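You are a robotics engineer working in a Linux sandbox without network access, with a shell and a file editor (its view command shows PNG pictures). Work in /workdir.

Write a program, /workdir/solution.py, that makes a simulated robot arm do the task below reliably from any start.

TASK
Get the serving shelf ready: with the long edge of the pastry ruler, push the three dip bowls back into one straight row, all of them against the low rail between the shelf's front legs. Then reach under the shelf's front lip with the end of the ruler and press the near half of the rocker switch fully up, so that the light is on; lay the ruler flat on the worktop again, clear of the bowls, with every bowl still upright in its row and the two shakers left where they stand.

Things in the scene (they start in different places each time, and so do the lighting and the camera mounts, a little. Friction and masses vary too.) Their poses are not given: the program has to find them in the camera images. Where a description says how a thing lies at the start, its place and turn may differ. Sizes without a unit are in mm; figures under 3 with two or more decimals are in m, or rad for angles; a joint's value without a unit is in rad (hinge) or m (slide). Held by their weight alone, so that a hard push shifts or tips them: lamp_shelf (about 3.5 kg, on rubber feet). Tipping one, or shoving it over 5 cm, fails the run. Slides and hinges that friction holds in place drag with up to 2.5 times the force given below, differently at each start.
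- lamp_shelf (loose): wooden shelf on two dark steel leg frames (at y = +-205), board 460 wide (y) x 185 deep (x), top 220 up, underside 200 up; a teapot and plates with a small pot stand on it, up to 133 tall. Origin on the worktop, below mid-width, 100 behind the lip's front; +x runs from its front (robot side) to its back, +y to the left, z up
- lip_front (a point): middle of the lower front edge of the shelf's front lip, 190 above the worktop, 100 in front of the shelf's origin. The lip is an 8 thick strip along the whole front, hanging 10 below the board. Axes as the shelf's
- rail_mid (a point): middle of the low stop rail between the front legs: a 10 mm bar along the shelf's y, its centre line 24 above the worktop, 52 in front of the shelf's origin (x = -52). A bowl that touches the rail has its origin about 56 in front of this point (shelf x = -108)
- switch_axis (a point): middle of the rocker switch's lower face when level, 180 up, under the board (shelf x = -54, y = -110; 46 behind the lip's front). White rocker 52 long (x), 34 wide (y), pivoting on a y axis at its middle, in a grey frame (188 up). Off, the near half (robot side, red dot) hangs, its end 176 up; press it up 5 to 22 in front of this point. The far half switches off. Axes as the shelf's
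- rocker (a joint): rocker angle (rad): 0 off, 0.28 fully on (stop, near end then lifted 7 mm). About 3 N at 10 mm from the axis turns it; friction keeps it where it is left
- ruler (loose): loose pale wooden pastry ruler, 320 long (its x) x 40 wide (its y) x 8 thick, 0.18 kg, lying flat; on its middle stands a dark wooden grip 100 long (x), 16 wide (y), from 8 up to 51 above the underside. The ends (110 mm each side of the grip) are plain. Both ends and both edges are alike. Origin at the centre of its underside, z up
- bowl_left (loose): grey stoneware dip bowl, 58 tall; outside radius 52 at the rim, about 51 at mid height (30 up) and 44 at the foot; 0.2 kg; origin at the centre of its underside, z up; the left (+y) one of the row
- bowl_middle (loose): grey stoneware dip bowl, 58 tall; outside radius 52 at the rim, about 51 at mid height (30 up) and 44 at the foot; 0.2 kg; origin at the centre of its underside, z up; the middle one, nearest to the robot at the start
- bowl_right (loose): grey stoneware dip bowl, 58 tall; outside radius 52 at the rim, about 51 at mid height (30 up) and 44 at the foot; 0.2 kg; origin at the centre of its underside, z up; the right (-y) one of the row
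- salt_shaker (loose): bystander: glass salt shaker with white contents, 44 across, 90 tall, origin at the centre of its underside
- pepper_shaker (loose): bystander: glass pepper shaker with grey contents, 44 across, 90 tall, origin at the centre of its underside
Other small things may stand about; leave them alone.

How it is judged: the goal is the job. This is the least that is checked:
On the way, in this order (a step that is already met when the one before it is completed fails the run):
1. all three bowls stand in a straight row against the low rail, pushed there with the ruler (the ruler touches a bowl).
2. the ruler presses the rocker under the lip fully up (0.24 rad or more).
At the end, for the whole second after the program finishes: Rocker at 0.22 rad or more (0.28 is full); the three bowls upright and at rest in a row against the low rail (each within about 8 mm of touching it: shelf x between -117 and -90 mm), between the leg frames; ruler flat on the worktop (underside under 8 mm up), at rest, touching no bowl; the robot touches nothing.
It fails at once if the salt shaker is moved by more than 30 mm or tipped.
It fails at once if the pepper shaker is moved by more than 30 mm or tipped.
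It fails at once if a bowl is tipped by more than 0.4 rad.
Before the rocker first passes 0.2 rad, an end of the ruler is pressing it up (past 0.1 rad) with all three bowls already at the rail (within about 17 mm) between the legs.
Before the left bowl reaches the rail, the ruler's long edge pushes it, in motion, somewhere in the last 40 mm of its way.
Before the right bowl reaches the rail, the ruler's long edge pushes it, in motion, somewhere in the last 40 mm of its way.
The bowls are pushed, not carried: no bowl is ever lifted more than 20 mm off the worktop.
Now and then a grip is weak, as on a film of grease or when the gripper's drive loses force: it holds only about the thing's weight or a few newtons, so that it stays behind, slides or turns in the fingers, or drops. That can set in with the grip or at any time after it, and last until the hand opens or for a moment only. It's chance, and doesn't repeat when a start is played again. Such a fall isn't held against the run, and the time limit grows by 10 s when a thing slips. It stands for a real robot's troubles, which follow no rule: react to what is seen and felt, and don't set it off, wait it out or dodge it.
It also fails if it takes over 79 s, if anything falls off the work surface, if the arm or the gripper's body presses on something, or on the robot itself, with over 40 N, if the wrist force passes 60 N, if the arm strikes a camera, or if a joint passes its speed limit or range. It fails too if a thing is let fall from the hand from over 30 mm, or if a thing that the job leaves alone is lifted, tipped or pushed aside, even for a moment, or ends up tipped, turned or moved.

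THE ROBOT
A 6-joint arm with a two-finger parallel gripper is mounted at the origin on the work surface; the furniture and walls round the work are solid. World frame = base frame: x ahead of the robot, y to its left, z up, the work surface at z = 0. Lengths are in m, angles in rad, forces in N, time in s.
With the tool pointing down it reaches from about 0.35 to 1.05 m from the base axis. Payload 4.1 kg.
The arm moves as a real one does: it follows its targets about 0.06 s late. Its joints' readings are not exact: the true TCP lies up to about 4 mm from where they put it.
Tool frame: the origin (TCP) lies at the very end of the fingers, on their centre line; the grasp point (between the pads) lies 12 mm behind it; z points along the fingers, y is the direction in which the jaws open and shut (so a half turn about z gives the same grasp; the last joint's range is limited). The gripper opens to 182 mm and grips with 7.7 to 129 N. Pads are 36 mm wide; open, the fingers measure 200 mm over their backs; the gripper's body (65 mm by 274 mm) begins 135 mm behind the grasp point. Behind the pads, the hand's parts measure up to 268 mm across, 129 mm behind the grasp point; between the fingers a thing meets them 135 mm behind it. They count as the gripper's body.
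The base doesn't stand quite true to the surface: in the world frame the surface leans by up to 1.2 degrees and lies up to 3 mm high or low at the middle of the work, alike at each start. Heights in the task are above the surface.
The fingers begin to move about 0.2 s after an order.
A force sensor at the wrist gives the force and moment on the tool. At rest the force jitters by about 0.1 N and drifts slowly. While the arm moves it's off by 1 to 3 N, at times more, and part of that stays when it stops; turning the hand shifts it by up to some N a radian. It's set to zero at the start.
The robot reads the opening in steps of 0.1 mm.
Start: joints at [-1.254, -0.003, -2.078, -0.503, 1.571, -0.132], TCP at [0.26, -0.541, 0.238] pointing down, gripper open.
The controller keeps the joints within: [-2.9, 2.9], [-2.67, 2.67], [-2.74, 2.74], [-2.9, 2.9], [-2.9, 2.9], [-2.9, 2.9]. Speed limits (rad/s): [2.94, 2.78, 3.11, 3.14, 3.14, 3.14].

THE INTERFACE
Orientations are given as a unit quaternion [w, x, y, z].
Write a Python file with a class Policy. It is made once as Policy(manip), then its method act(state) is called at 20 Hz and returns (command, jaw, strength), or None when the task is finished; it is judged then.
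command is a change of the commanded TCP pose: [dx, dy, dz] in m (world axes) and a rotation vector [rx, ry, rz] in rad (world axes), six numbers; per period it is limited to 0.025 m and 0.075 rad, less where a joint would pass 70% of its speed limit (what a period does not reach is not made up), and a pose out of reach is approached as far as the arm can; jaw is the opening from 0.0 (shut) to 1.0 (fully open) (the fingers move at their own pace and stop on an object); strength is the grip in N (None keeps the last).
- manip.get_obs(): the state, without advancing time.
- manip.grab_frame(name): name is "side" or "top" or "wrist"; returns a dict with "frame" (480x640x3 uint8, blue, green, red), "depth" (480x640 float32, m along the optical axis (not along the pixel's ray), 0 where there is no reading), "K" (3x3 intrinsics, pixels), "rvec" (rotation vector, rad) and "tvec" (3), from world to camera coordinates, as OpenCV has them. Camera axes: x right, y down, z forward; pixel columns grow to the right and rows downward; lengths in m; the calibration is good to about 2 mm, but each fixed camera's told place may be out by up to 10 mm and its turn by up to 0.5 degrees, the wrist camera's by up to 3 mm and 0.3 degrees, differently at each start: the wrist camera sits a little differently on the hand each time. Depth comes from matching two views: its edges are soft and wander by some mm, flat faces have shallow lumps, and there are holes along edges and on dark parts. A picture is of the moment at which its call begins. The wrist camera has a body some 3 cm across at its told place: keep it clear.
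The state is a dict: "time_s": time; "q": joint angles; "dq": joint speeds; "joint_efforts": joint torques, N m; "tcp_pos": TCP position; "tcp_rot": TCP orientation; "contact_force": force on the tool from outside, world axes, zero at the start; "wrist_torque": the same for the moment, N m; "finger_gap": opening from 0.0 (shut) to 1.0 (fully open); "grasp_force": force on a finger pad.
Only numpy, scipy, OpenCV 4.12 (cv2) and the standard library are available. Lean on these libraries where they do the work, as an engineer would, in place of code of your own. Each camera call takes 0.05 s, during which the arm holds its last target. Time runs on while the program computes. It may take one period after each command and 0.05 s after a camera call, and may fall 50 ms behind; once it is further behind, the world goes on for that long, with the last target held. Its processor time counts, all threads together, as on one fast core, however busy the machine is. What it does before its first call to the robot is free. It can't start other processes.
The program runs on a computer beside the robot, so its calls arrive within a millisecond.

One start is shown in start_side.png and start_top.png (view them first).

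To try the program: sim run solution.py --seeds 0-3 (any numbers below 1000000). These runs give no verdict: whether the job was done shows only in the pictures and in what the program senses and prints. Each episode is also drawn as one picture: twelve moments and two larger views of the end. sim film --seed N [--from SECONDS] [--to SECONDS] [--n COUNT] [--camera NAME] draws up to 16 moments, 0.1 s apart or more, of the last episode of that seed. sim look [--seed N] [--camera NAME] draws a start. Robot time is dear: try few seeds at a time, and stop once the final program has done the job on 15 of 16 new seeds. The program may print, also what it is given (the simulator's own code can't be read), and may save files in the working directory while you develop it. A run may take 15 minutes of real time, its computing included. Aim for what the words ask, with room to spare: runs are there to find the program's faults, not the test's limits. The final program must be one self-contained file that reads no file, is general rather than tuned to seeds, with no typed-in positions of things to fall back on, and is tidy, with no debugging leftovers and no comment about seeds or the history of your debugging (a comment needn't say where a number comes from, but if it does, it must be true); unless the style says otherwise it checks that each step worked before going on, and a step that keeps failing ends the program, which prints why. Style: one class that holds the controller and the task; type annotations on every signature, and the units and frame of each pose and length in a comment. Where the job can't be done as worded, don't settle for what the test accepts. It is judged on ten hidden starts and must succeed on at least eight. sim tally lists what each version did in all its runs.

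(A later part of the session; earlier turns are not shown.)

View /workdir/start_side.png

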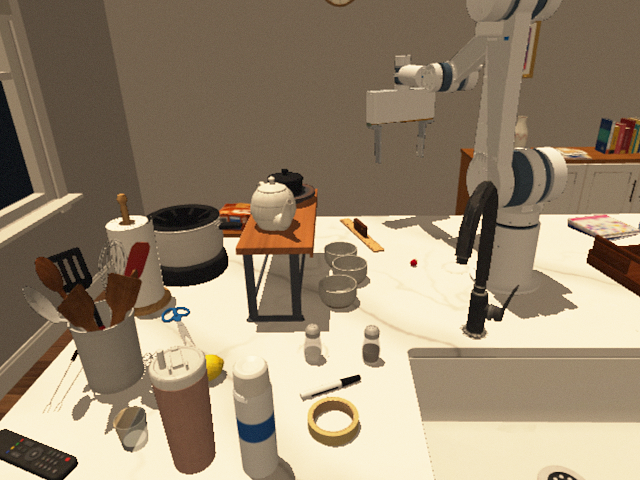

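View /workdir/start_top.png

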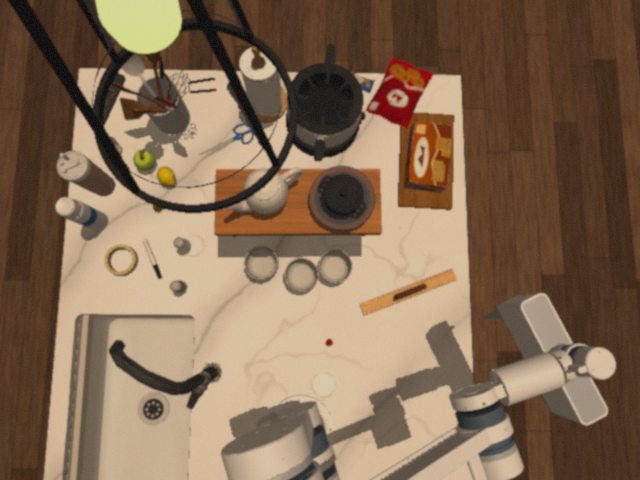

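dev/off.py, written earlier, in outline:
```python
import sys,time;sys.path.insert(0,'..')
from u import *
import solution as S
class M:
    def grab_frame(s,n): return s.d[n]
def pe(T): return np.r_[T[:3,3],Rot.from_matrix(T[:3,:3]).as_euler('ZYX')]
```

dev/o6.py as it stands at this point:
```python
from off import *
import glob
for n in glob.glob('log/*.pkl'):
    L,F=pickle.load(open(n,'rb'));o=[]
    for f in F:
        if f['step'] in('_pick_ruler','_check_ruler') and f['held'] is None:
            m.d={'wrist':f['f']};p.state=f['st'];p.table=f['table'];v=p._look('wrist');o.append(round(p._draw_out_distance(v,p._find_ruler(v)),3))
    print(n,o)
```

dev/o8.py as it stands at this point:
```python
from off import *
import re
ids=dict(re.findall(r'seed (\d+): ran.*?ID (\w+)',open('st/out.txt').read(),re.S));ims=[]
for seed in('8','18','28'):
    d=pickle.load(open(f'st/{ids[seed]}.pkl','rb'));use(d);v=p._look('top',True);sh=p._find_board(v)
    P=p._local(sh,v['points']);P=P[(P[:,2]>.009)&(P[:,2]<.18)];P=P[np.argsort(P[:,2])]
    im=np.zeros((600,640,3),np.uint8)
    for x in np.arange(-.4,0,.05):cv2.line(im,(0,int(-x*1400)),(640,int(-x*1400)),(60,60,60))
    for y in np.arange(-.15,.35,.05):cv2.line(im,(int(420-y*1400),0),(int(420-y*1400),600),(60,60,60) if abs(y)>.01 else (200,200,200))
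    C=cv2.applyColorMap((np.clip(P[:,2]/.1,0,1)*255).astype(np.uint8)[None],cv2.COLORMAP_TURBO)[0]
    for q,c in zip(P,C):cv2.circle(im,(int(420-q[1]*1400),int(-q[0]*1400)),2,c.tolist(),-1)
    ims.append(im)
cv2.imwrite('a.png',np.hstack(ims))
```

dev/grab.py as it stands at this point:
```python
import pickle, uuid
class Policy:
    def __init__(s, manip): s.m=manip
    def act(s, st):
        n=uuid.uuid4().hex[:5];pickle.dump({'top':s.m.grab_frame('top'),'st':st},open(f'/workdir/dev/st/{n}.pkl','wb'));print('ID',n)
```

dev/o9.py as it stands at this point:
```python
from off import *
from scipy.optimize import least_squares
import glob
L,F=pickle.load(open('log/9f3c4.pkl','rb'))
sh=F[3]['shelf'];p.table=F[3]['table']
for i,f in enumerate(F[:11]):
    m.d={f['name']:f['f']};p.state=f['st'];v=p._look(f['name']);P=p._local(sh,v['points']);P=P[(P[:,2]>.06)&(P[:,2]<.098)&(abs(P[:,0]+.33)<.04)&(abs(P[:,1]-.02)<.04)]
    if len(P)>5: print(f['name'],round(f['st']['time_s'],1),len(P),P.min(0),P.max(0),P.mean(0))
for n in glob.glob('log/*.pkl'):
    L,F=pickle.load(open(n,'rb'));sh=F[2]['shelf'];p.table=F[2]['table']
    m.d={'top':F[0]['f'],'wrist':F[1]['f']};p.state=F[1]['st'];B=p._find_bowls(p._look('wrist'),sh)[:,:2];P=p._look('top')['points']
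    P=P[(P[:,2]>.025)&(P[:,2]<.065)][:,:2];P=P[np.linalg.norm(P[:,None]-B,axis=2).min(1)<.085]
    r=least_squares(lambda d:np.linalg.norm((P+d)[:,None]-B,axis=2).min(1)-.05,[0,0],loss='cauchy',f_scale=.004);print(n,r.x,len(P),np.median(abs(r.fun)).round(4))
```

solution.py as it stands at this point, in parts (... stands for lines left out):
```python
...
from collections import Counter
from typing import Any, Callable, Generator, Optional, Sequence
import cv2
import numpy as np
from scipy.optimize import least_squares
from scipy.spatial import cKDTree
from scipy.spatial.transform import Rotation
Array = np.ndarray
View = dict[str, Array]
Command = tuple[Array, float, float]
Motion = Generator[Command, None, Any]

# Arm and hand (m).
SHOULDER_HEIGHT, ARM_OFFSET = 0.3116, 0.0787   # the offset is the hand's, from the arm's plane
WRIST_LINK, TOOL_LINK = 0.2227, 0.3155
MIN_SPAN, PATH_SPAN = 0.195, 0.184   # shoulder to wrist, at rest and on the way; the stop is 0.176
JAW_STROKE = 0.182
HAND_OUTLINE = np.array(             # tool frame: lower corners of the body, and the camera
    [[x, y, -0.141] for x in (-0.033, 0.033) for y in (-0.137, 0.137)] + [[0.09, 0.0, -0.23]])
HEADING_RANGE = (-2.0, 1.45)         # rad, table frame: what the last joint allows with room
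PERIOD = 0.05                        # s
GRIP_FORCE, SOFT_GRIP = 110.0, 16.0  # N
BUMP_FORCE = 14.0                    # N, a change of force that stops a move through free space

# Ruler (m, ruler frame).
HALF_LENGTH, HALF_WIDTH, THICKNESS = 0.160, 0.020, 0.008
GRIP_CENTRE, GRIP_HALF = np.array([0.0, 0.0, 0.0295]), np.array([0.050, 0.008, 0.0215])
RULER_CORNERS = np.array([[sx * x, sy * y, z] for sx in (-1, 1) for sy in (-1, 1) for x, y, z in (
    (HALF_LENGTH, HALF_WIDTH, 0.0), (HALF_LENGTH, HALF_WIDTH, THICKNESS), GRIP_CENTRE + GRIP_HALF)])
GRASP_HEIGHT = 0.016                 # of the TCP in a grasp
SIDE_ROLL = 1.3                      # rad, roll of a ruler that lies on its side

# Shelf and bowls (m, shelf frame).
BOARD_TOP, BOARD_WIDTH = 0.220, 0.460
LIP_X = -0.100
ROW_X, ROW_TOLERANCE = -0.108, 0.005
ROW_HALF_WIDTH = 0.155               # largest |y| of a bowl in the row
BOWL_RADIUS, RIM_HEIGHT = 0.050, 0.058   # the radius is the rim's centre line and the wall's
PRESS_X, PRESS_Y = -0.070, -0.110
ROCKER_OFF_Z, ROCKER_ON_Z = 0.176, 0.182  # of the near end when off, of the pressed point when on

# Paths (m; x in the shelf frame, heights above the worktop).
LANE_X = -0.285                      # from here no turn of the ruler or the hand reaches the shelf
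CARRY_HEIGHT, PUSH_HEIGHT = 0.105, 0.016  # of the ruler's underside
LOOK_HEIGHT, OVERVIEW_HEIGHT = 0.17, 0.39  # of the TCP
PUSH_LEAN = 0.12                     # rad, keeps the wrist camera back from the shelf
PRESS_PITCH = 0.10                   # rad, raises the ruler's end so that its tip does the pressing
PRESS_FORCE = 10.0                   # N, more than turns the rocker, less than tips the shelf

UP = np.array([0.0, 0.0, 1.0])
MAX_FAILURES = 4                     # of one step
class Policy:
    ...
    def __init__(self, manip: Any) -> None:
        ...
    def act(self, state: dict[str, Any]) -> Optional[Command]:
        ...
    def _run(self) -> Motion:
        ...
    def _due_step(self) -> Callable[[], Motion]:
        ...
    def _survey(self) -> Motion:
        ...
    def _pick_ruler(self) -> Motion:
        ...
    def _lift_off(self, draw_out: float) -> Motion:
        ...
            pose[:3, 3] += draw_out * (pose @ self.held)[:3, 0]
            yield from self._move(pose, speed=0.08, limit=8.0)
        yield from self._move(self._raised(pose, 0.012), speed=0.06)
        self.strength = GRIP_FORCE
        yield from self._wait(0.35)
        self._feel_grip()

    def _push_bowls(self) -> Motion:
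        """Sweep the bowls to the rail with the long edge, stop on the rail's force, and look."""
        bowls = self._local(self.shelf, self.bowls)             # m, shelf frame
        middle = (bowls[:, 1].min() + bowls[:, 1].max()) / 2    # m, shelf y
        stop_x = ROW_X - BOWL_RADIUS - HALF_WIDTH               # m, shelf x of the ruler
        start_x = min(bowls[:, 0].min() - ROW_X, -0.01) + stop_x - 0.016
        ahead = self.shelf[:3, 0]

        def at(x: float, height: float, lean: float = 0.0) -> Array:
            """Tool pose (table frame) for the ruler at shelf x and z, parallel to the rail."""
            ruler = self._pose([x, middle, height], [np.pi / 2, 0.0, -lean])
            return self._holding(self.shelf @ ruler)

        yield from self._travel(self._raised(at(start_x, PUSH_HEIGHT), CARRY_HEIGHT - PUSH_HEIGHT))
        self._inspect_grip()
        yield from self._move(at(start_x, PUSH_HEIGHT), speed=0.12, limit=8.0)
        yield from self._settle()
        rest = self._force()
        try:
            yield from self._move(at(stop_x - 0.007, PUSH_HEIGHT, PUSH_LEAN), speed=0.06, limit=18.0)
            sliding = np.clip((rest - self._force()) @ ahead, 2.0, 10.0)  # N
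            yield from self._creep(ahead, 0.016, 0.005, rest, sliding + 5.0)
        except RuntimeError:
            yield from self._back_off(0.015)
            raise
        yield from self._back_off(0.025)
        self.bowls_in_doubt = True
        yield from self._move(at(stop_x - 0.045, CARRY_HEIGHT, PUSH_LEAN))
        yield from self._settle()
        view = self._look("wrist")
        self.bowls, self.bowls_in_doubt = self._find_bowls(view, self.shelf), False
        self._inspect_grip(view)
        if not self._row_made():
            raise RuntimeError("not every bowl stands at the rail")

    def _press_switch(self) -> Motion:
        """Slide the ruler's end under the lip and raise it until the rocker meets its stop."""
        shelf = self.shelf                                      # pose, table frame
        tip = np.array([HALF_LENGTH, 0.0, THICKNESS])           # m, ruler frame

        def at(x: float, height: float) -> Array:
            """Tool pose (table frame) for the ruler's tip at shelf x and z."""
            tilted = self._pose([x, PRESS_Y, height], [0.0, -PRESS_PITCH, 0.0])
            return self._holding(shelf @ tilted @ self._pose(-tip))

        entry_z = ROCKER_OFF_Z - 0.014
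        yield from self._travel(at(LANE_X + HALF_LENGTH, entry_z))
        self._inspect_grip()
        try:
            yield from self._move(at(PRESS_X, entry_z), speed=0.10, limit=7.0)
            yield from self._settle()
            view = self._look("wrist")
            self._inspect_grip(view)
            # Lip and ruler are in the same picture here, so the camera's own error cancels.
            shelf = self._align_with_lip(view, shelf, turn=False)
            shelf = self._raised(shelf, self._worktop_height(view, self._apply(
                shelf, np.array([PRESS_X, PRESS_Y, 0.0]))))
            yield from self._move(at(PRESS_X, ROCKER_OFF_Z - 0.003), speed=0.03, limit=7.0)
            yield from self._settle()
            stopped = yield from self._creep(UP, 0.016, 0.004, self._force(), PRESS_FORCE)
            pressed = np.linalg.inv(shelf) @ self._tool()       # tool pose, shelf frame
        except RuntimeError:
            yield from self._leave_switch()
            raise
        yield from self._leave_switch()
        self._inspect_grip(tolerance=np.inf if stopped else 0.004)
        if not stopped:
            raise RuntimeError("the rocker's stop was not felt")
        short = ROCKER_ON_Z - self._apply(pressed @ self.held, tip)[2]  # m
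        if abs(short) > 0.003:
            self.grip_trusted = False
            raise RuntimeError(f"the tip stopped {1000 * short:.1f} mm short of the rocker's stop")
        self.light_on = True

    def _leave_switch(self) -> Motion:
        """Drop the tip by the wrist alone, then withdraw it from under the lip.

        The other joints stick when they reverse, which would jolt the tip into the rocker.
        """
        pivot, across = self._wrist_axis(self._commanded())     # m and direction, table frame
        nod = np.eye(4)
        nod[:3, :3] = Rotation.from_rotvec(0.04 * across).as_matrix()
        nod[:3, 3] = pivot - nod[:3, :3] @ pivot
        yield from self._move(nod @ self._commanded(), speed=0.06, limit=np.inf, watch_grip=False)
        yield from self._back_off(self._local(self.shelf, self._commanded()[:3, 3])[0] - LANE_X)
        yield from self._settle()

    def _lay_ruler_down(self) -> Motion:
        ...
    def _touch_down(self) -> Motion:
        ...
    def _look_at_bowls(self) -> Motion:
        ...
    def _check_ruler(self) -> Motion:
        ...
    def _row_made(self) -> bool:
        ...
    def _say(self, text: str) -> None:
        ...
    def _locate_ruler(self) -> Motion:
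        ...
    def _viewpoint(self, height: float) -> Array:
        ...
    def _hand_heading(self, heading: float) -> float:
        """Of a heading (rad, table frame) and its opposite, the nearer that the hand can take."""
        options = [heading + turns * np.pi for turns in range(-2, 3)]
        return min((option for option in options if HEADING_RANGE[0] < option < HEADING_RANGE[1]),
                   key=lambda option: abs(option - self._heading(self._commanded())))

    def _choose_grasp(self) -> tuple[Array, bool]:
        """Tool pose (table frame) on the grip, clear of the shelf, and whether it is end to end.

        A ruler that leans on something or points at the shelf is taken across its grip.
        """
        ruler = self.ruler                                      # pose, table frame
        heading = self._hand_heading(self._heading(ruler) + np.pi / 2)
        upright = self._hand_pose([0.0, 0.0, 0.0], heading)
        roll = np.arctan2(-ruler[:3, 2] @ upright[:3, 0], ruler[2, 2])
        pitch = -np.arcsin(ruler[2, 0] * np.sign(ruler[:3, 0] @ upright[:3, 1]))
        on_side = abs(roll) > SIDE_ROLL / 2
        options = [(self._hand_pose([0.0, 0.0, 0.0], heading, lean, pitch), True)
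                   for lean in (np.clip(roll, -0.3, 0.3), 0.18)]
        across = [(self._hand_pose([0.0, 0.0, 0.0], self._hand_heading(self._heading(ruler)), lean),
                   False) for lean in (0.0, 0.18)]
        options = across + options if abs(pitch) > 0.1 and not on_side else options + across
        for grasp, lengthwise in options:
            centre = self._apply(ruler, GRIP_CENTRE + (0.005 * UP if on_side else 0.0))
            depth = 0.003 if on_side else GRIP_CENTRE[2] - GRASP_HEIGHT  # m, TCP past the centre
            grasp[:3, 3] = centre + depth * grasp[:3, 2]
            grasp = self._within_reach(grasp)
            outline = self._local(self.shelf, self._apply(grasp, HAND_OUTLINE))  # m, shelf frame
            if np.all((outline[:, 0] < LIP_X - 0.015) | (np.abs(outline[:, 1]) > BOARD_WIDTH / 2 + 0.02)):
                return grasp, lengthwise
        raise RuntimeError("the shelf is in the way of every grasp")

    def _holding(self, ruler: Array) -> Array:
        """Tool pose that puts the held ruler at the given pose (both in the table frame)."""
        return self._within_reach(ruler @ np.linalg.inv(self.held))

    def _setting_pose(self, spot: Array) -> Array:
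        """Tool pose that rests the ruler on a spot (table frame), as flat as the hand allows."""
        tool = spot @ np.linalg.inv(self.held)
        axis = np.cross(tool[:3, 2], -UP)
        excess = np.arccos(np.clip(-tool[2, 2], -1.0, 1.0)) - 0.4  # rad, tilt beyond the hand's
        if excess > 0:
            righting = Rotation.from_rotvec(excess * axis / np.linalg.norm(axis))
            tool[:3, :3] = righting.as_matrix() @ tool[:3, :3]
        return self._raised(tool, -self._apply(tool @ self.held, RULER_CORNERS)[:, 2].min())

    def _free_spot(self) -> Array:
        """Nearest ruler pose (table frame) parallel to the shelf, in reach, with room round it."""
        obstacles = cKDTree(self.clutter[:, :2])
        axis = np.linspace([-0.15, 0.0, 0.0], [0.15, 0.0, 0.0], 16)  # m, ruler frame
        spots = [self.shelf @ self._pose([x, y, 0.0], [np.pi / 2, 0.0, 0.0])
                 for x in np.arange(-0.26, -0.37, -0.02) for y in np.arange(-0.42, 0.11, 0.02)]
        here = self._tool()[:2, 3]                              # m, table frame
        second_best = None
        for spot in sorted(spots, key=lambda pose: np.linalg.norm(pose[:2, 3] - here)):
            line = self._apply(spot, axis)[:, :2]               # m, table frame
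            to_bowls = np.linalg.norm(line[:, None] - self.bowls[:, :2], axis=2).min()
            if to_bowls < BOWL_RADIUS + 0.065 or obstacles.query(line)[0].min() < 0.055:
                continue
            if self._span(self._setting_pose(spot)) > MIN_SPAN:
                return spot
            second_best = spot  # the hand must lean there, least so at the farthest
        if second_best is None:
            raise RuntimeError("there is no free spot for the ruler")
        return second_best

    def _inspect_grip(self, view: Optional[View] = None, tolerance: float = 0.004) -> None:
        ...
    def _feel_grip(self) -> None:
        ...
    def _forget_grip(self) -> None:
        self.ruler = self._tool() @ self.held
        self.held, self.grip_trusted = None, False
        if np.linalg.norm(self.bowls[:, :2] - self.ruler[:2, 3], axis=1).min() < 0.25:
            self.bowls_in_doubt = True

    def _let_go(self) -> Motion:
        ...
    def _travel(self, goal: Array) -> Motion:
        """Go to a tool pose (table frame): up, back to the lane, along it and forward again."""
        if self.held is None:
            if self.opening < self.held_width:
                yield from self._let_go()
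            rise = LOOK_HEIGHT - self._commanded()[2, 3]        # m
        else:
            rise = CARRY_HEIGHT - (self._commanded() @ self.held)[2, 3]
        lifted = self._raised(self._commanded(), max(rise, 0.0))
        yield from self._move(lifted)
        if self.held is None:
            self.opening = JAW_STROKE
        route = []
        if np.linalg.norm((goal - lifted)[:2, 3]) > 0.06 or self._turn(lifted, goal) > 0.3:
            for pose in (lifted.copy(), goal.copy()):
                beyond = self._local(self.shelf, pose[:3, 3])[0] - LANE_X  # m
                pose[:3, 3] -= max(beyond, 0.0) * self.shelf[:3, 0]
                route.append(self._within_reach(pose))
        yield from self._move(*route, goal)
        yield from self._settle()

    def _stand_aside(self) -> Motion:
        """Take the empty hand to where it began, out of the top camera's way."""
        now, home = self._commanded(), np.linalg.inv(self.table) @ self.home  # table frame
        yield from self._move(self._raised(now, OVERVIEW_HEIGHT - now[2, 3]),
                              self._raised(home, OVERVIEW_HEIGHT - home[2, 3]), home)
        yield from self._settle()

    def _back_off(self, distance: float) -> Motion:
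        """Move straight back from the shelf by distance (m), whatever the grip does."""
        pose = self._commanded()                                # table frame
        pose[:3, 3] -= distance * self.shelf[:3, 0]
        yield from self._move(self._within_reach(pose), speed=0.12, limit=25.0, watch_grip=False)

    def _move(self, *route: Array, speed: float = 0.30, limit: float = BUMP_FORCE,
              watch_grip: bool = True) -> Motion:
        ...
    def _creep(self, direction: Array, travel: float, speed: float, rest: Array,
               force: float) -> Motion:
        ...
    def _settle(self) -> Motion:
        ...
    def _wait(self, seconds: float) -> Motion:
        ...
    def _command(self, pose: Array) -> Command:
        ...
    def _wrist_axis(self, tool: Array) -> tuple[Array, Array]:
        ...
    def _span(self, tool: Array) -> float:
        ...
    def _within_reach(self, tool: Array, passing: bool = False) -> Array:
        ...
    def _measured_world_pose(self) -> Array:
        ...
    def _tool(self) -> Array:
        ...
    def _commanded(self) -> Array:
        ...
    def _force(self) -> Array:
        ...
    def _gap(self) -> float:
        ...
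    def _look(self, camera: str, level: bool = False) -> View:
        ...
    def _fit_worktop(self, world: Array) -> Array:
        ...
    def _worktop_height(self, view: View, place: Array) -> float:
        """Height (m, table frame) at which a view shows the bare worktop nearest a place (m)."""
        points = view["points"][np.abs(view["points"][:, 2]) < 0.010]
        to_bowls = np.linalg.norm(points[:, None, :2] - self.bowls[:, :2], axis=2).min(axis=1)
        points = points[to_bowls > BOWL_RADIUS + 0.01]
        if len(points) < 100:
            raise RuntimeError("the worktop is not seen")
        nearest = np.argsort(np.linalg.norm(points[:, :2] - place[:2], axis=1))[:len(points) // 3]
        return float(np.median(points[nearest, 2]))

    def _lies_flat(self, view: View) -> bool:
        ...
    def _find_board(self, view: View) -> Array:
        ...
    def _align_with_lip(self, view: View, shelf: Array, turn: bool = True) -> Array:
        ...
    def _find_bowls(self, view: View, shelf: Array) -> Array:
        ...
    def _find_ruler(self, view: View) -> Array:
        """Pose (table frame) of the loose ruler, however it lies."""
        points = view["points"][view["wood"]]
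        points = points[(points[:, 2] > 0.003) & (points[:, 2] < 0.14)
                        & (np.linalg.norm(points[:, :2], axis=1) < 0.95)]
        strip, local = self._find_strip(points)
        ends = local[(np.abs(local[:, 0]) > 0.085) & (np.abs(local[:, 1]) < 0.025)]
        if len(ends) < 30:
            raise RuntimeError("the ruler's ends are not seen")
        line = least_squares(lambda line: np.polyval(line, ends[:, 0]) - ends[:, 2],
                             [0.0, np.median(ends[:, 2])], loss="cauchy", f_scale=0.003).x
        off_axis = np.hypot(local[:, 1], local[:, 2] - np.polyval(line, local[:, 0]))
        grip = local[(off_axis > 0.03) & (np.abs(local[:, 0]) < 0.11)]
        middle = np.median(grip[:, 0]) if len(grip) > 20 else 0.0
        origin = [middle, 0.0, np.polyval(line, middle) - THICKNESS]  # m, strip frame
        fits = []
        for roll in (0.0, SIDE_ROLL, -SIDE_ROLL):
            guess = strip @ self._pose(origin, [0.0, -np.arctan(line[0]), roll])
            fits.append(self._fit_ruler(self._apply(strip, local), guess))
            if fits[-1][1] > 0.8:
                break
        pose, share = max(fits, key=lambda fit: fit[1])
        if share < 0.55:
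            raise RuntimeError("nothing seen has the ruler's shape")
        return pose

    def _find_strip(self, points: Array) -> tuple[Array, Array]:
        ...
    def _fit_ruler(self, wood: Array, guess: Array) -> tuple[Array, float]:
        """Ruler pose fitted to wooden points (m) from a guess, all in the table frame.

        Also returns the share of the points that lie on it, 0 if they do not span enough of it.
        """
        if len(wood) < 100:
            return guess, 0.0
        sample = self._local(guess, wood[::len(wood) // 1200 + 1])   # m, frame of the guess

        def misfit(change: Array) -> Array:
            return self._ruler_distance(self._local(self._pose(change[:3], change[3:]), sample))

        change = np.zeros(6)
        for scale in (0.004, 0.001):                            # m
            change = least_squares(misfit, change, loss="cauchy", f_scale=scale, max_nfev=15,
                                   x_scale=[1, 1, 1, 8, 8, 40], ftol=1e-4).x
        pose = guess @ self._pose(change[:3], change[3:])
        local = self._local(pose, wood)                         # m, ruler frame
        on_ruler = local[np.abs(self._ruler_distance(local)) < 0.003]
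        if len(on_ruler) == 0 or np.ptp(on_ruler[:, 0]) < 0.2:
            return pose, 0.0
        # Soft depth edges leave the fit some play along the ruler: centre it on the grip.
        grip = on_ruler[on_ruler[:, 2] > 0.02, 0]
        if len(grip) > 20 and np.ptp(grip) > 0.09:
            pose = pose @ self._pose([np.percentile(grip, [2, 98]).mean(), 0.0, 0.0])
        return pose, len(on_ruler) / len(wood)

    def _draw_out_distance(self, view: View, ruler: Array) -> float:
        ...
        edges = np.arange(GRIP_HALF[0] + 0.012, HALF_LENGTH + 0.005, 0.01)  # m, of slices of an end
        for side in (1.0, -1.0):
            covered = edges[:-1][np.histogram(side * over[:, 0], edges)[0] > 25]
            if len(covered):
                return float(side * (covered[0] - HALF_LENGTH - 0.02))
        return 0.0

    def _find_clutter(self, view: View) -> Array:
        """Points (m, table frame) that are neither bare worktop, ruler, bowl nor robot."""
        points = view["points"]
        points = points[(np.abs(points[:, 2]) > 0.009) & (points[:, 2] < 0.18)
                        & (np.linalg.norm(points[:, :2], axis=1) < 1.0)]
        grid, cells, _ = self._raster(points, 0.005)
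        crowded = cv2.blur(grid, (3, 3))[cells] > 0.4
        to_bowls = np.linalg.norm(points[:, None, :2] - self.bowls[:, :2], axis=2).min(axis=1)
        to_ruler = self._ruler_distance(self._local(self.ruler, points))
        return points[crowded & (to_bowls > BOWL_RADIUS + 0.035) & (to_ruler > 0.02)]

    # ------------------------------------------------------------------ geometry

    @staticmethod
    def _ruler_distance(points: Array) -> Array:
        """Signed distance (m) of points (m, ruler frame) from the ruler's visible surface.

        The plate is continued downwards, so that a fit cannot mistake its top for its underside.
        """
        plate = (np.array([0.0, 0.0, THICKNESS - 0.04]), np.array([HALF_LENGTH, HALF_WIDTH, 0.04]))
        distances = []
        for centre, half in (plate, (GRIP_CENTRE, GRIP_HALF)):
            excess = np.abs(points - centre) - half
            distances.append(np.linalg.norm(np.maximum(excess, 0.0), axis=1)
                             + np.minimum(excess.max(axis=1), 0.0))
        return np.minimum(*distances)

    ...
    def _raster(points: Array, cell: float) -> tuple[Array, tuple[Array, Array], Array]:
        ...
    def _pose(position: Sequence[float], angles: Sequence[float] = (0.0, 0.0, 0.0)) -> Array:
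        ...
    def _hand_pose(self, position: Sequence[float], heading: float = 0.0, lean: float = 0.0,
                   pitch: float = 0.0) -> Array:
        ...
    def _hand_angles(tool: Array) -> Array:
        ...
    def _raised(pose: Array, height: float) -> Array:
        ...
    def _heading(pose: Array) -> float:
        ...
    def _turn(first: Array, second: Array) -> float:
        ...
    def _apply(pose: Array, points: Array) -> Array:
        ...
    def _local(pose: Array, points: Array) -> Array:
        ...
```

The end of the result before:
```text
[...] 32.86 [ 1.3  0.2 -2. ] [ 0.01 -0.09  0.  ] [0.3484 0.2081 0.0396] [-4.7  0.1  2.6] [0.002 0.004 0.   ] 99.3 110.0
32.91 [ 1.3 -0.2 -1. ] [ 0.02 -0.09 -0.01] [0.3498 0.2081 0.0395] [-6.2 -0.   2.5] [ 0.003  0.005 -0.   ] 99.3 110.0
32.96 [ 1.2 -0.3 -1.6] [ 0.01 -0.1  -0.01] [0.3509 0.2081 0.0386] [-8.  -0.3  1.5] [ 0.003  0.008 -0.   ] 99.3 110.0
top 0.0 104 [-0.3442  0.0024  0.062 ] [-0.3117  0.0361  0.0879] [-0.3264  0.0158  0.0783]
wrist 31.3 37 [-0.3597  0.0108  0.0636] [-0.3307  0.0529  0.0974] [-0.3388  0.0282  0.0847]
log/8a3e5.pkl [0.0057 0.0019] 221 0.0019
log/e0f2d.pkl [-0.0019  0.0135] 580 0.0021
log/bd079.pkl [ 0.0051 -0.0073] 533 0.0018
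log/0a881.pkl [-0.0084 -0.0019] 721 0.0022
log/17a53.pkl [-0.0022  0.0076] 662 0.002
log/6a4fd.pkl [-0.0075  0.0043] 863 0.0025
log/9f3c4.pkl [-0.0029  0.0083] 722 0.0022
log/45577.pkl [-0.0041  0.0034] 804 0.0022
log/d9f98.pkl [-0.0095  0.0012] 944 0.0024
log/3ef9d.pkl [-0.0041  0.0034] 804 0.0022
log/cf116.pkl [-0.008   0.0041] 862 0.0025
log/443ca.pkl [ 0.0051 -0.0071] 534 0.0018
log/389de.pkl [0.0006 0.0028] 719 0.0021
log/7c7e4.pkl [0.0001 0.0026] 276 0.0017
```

```bash
cd /workdir; python3 - <<'E'
s=open('solution.py').read()
def rep(a,b):
    global s
    assert s.count(a)==1,(s.count(a),a)
    s=s.replace(a,b)
def cut(a,b,new):
    global s
    i=s.index(a);j=s.index(b,i);s=s[:i]+new+s[j:]
cut("HAND_OUTLINE =","HEADING_RANGE",'''HAND_OUTLINE = np.array(             # tool frame: the body's lower corners, the camera, the flange
    [[x, y, -0.141] for x in (-0.033, 0.033) for y in (-0.137, 0.137)]
    + [[0.09, 0.0, -0.23], [0.05, 0.06, -0.32], [0.05, -0.06, -0.32]])
MAX_TILT = 0.6                       # rad, of the hand near the worktop
''')
rep("SIDE_ROLL = 1.3   ","SIDE_ROLL = 1.84  ")
rep("0.105, 0.016","0.120, 0.016")
rep("BOWL_RADIUS, RIM_HEIGHT = 0.050, 0.058   # the radius is the rim's centre line and the wall's\n",
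    "BOWL_RADIUS, RIM_HEIGHT = 0.050, 0.058   # the radius is the rim's centre line and the wall's\nSTOP_X = ROW_X - BOWL_RADIUS - HALF_WIDTH  # of the ruler when the bowls meet the rail\n")
cut("    def _push_bowls","    def _press_switch",'''    def _push_bowls(self) -> Motion:
        """Sweep the bowls to the rail with the long edge, stop on the rail's force, and look."""
        path, room = self._plan_sweep()                         # m, shelf frame
        careful = float(np.clip(6.0 * room, 0.025, 0.10))       # m/s: the arm strays less when slow
        ahead = self.shelf[:3, 0]

        def at(x: float, y: float, height: float) -> Array:
            """Tool pose (table frame) for the ruler at shelf x, y and z, parallel to the rail."""
            lean = np.interp(x, [STOP_X - 0.10, STOP_X - 0.04], [0.0, PUSH_LEAN])
            tool = self._holding(self.shelf @ self._pose([x, y, height], [np.pi / 2, 0.0, -lean]))
            return self._placing(tool, np.zeros(3), self._apply(self.shelf, np.array([x, y, height])))

        yield from self._travel(at(*path[0], CARRY_HEIGHT))
        self._inspect_grip()
        route = [at(x, y, PUSH_HEIGHT) for x, y in path]        # tool poses, table frame
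        yield from self._move(route[0], speed=careful, limit=8.0)
        yield from self._settle()
        rest = self._force()
        try:
            yield from self._move(*route[1:], speed=min(careful, 0.06), limit=18.0)
            sliding = np.clip((rest - self._force()) @ ahead, 2.0, 10.0)  # N
            yield from self._creep(ahead, 0.016, 0.005, rest, sliding + 5.0)
        except RuntimeError:
            yield from self._retrace(route, careful)
            raise
        yield from self._retrace(route, careful)
        self._feel_grip()
        self.bowls_in_doubt = True
        yield from self._move(self._raised(self._commanded(), CARRY_HEIGHT - PUSH_HEIGHT),
                              at(STOP_X - 0.045, path[-1, 1], CARRY_HEIGHT), speed=2 * careful)
        yield from self._settle()
        view = self._look("wrist")
        self.bowls, self.bowls_in_doubt = self._find_bowls(view, self.shelf), False
        self._inspect_grip(view)
        if not self._row_made():
            raise RuntimeError("not every bowl stands at the rail")

    def _plan_sweep(self) -> tuple[Array, float]:
        """The ruler's x, y (m, shelf frame) up to just short of the rail, and the room (m) round it.

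        It keeps to the middle of the row, and gives way sideways until it is past what stands near.
        """
        bowls = self._local(self.shelf, self.bowls)             # m, shelf frame
        things = self._local(self.shelf, self.clutter)          # m, shelf frame
        things = things[(things[:, 2] > PUSH_HEIGHT - 0.004) & (things[:, 0] < STOP_X + 0.025)]
        middle = (bowls[:, 1].min() + bowls[:, 1].max()) / 2    # m, shelf y
        ys = middle + np.array(sorted(np.arange(-0.07, 0.071, 0.002), key=abs))
        beside = np.maximum(np.abs(things[:, 1] - ys[:, None]) - HALF_LENGTH, 0.0)  # m
        touch_xs = bowls[:, 0] - BOWL_RADIUS - HALF_WIDTH       # m, where it meets each bowl
        # Pairs (m): the room to keep, and how far a bowl's centre may then lie past the ruler's end.
        for room, past in ((0.016, -0.010), (0.011, -0.005), (0.007, 0.003), (0.005, 0.010),
                           (0.003, 0.018)):
            xs = np.linspace(min(touch_xs.min(), STOP_X - 0.007) - room - 0.002, STOP_X - 0.007, 20)
            behind = np.maximum(xs[:, None] - HALF_WIDTH - things[:, 0], 0.0)  # m
            free = np.array([np.hypot(row, beside).min(axis=1, initial=room) >= room for row in behind])
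            path = np.c_[xs, ys[free.argmax(axis=1)]]
            missed = np.abs(path[:, 1:] - bowls[:, 1]) > HALF_LENGTH + past
            if free.any(axis=1).all() and not np.any(missed & (xs[:, None] > touch_xs)):
                return path, room
        raise RuntimeError("something stands in the ruler's way to the bowls")

    def _retrace(self, route: list[Array], speed: float) -> Motion:
        """Go a little way back along the sweep's tool poses (table frame) at speed (m/s)."""
        back = [(self._commanded() - pose)[:3, 3] @ self.shelf[:3, 0] for pose in route]  # m
        poses = [pose for pose, distance in zip(route, back) if 0.0 < distance < 0.026]
        yield from self._move(*poses[::-1], speed=speed, limit=25.0, watch_grip=False)

''')
rep('''            return self._holding(shelf @ tilted @ self._pose(-tip))
''','''            return self._placing(self._holding(shelf @ tilted @ self._pose(-tip)), tip,
                                 (shelf @ tilted)[:3, 3])
''')
rep('''        yield from self._back_off(self._local(self.shelf, self._commanded()[:3, 3])[0] - LANE_X)
''','''        out = self._commanded()                                 # tool pose, table frame
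        out[:3, 3] -= (self._local(self.shelf, out[:3, 3])[0] - LANE_X) * self.shelf[:3, 0]
        yield from self._move(self._within_reach(out), speed=0.12, watch_grip=False)
''')
cut("    def _back_off","    def _move","")
rep('''    def _setting_pose(''','''    def _placing(self, tool: Array, point: Array, place: Array) -> Array:
        """A tool pose shifted to put a point (m, ruler frame) at a place (m), both table frame."""
        shifted = tool.copy()
        shifted[:3, 3] += place - self._apply(tool @ self.held, point)
        return shifted

    def _clear_of_shelf(self, tool: Array) -> bool:
        """Whether the hand can come down to a tool pose (table frame) past the shelf's board."""
        x, y, _ = self._local(self.shelf, self._apply(tool, HAND_OUTLINE)).T  # m, shelf frame
        return bool(np.all((x < LIP_X - 0.015) | (np.abs(y) > BOARD_WIDTH / 2 + 0.03)))

    def _setting_pose(''')
cut("            outline = self._local(self.shelf, self._apply(grasp","                return grasp, lengthwise","            if self._clear_of_shelf(grasp):\n")
rep("np.clip(roll, -0.3, 0.3), 0.18)","np.clip(roll, -MAX_TILT, MAX_TILT), np.clip(roll, -0.3, 0.3), 0.18)")
rep('''            centre = self._apply(ruler, GRIP_CENTRE + (0.005 * UP if on_side else 0.0))
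            depth = 0.003 if on_side else GRIP_CENTRE[2] - GRASP_HEIGHT  # m, TCP past the centre
            grasp[:3, 3] = centre + depth * grasp[:3, 2]
            grasp = self._within_reach(grasp)
''','''            grasp[:3, 3] = self._apply(ruler, GRIP_CENTRE + (0.008 * UP if on_side else 0.0))
            if on_side:  # as low as the pads' corners allow
                grasp = self._within_reach(grasp)
                lowest = self._apply(ruler, RULER_CORNERS)[:, 2].min()  # m
                grasp[2, 3] = max(grasp[2, 3] - 0.008, lowest + 0.004 + 0.018 * abs(grasp[2, 0]))
            else:
                grasp[:3, 3] += (GRIP_CENTRE[2] - GRASP_HEIGHT) * grasp[:3, 2]
            grasp = self._within_reach(grasp)
''')
rep("1.0)) - 0.4  # rad, tilt beyond the hand's","1.0)) - MAX_TILT  # rad")
rep('''            if self._span(self._setting_pose(spot)) > MIN_SPAN:
                return spot
''','''            tool = self._setting_pose(spot)                     # pose, table frame
            if not self._clear_of_shelf(tool):
                continue
            if self._span(tool) > MIN_SPAN:
                return spot
''')
rep('''            rise = CARRY_HEIGHT - (self._commanded() @ self.held)[2, 3]
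''','''            ruler = np.linalg.inv(self.shelf) @ self._commanded() @ self.held  # pose, shelf frame
            x, y, z = self._apply(ruler, RULER_CORNERS).T       # m, shelf frame
            under = (x > LIP_X - 0.01) & (np.abs(y) < BOARD_WIDTH / 2 + 0.02)
            rise = min(CARRY_HEIGHT - ruler[2, 3], ROCKER_OFF_Z - 0.02 - z[under].max(initial=0.0))
''')
cut("    def _find_clutter","    # ------------------------------------------------------------------ geometry",'''    def _find_clutter(self, top: View) -> Array:
        """Points (m, table frame) of the top view that are not bare worktop, ruler, bowl or robot.

        The view is first shifted to match the bowls as the wrist camera has measured them.
        """
        points = top["points"]
        points = points[(np.abs(points[:, 2]) > 0.009) & (points[:, 2] < 0.18)
                        & (np.linalg.norm(points[:, :2], axis=1) < 1.0)]
        grid, cells, _ = self._raster(points, 0.005)
        points = points[(cv2.blur(grid, (3, 3))[cells] > 0.4)
                        & (self._ruler_distance(self._local(self.ruler, points)) > 0.03)]
        rims = points[(points[:, 2] > 0.025) & (points[:, 2] < RIM_HEIGHT + 0.008)]
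        rims = rims[self._bowl_distance(rims) < 0.035]
        if len(rims) > 50:
            shift = least_squares(lambda shift: self._bowl_distance(rims[:, :2] + shift), [0.0, 0.0],
                                  loss="cauchy", f_scale=0.004).x
            points[:, :2] += shift
        return points[(self._bowl_distance(points) > 0.02) | (points[:, 2] > RIM_HEIGHT + 0.008)]

    def _bowl_distance(self, points: Array) -> Array:
        """Distance in plan (m) of points (m, table frame) outside the nearest bowl's rim."""
        offsets = points[:, None, :2] - self.bowls[:, :2]
        return np.linalg.norm(offsets, axis=2).min(axis=1) - BOWL_RADIUS

''')
rep('''        to_bowls = np.linalg.norm(points[:, None, :2] - self.bowls[:, :2], axis=2).min(axis=1)
        points = points[to_bowls > BOWL_RADIUS + 0.01]
''','''        points = points[self._bowl_distance(points) > 0.01]
''')
rep('''            to_bowls = np.linalg.norm(line[:, None] - self.bowls[:, :2], axis=2).min()
            if to_bowls < BOWL_RADIUS + 0.065 or''','''            if self._bowl_distance(line).min() < 0.065 or''')
rep('''        if np.linalg.norm(self.bowls[:, :2] - self.ruler[:2, 3], axis=1).min() < 0.25:''','''        if self._bowl_distance(self.ruler[None, :3, 3])[0] < 0.20:''')
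cut("        def misfit(","        pose = guess @",'''        def misfit(change: Array, thickness: float) -> Array:
            local = self._local(self._pose(change[:3], change[3:]), sample)
            return self._ruler_distance(local, thickness)

        # An upright plate is first taken as thick, so that its top cannot pass for its underside.
        change = np.zeros(6)
        for scale, thickness in ((0.004, 0.08 if guess[2, 2] > 0.5 else THICKNESS),
                                 (0.001, THICKNESS)):           # m
            change = least_squares(misfit, change, args=(thickness,), loss="cauchy", f_scale=scale,
                                   max_nfev=20, x_scale=[1, 1, 1, 8, 8, 40], ftol=1e-4).x
''')
cut("        if len(on_ruler) == 0 or","        return pose, len(on_ruler)",'''        grip = on_ruler[on_ruler[:, 2] > 0.02, 0]               # m, ruler x
        if len(grip) < 15 or np.ptp(grip) < 0.06 or np.ptp(on_ruler[:, 0]) < 0.2:
            return pose, 0.0
        if np.ptp(grip) > 0.09:  # soft depth edges leave the fit some play: centre it on the grip
            pose = pose @ self._pose([np.percentile(grip, [2, 98]).mean(), 0.0, 0.0])
''')
cut("    def _ruler_distance","        distances = []",'''    def _ruler_distance(points: Array, thickness: float = THICKNESS) -> Array:
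        """Signed distance (m) of points (m, ruler frame) from a ruler with a plate so thick (m)."""
        plate = ((THICKNESS - thickness / 2) * UP, np.array([HALF_LENGTH, HALF_WIDTH, thickness / 2]))
''')
rep('''        origin = [middle, 0.0, np.polyval(line, middle) - THICKNESS]  # m, strip frame
        fits = []
        for roll in (0.0, SIDE_ROLL, -SIDE_ROLL):
''','''        fits = []
        for roll, below in ((0.0, THICKNESS), (SIDE_ROLL, 0.01), (-SIDE_ROLL, 0.01)):  # rad, m
            origin = [middle, np.median(ends[:, 1]), np.polyval(line, middle) - below]  # m, strip frame
''')
rep("if share < 0.55:","if share < 0.6:")
open('solution.py','w').write(s)
t=open('dev/tail.py').read()
t+='''    def _plan_sweep(s):
        p,r=super()._plan_sweep();print('   sweep room',r,'y',p[0,1].round(3),p[-1,1].round(3));return p,r
'''
open('dev/tail.py','w').write(t)
E
cd dev; cat > o10.py <<'E'
from off import *
import re
for seed,n in re.findall(r'seed (\d+): ran.*?ID (\w+)',open('st/out.txt').read(),re.S):
    d=pickle.load(open(f'st/{n}.pkl','rb'));use(d);v=p._look('top',True)
    o=p._fit_ruler;sc=[]
    def f(w,g): r=o(w,g);sc.append(round(r[1],2));return r
    p._fit_ruler=f
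    try:p.ruler=p._find_ruler(v)
    except RuntimeError as e: print(seed,e,sc);continue
    finally: p._fit_ruler=o
    p.shelf=p._find_board(v)
    S.RIM_HEIGHT=.032
    try:p.bowls=p._find_bowls(dict(v,wood=v['wood']&False),p.shelf)
    except RuntimeError as e: print(seed,e);continue
    finally:S.RIM_HEIGHT=.058
    p.clutter=p._find_clutter(v);t=time.time()
    try: pa,r=p._plan_sweep();print(seed,sc,pe(p.ruler)[5].round(2),r,pa[0].round(3),pa[-1].round(3),round(time.time()-t,3))
    except RuntimeError as e: print(seed,e)
L,F=pickle.load(open('log/9f3c4.pkl','rb'));f=F[4];m.d={'wrist':f['f']};p.state=f['st'];p.table=f['table'];sc=[]
print(pe(p._find_ruler(p._look('wrist'))))
E
python3 o10.py; python3 o6.py
```

```text
8 something stands in the ruler's way to the bowls
9 [0.9] -0.03 0.016 [-0.298  0.007] [-0.185  0.007] 0.013
10 [0.89] 0.01 0.016 [-0.291 -0.001] [-0.185 -0.001] 0.018
11 [0.88] 0.02 0.016 [-0.279  0.002] [-0.185  0.002] 0.018
12 [0.88] 0.03 0.016 [-0.282 -0.004] [-0.185 -0.004] 0.012
13 [0.85] 0.0 0.016 [-0.282  0.003] [-0.185  0.003] 0.014
14 [0.87] 0.04 0.016 [-0.288  0.004] [-0.185  0.004] 0.017
15 [0.91] -0.01 0.016 [-0.29  0.  ] [-0.185  0.   ] 0.017
16 [0.83] -0.06 0.016 [-0.3   -0.004] [-0.185 -0.004] 0.015
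17 [0.89] 0.02 0.016 [-0.286  0.003] [-0.185  0.003] 0.013
18 [0.8] -0.04 0.007 [-0.282 -0.034] [-0.185  0.004] 0.045
19 [0.9] 0.01 0.016 [-0.292 -0.001] [-0.185 -0.001] 0.026
20 nothing seen has the ruler's shape [0.0, 0.0, 0.0]
21 [0.85] -0.05 0.016 [-0.28   0.002] [-0.185  0.002] 0.026
22 [0.87] -0.07 0.016 [-0.298  0.004] [-0.185  0.004] 0.015
23 [0.86] 0.06 0.016 [-0.286  0.001] [-0.185  0.001] 0.014
24 [0.87] 0.07 0.016 [-0.286 -0.005] [-0.185 -0.005] 0.016
25 [0.91] 0.0 0.016 [-0.298  0.001] [-0.185  0.001] 0.016
26 [0.86] 0.03 0.016 [-0.291 -0.   ] [-0.185 -0.   ] 0.012
27 [0.89] -0.0 0.016 [-0.293  0.008] [-0.185  0.008] 0.015
28 [0.88] -0.02 0.016 [-0.29  -0.006] [-0.185 -0.006] 0.016
29 [0.88] -0.02 0.016 [-0.302 -0.002] [-0.185 -0.002] 0.011
30 [0.86] -0.01 0.016 [-0.291  0.003] [-0.185  0.003] 0.013
31 [0.86] -0.03 0.016 [-0.278 -0.009] [-0.185 -0.009] 0.016
32 [0.9] -0.02 0.016 [-0.283  0.009] [-0.185  0.009] 0.014
33 [0.87] -0.02 0.016 [-0.295 -0.004] [-0.185 -0.004] 0.018
34 nothing seen has the ruler's shape [0.0, 0.0, 0.0]
35 [0.86] 0.08 0.016 [-0.284 -0.006] [-0.185 -0.006] 0.012
36 [0.93] 0.04 0.016 [-0.298  0.005] [-0.185  0.005] 0.016
37 [0.85] 0.06 0.016 [-0.296 -0.004] [-0.185 -0.004] 0.013
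38 [0.89] 0.02 0.016 [-0.29  -0.004] [-0.185 -0.004] 0.02
39 [0.84] 0.03 0.016 [-0.279  0.002] [-0.185  0.002] 0.016
[ 0.4835 -0.3192  0.0219  2.2688  0.0065 -1.8347]
log/8a3e5.pkl [0.058, 0.0, 0.0, 0.0]
log/e0f2d.pkl [0.0, 0.0]
log/bd079.pkl [0.0]
log/0a881.pkl [0.0, 0.0, 0.0, 0.0]
log/17a53.pkl [0.0, 0.0, 0.0]
log/6a4fd.pkl [-0.078]
log/9f3c4.pkl [0.0, -0.118, 0.0, 0.0]
log/45577.pkl [0.078, 0.0, 0.0, 0.0, 0.0, 0.0]
log/d9f98.pkl [0.048, 0.0]
log/3ef9d.pkl [0.078, 0.0, 0.0, 0.0, 0.0, 0.0, 0.0]
log/cf116.pkl [-0.078, 0.0]
log/443ca.pkl [0.0, 0.0]
log/389de.pkl [0.0, 0.0, 0.0, 0.0]
log/7c7e4.pkl [0.028, 0.0, 0.0]
```

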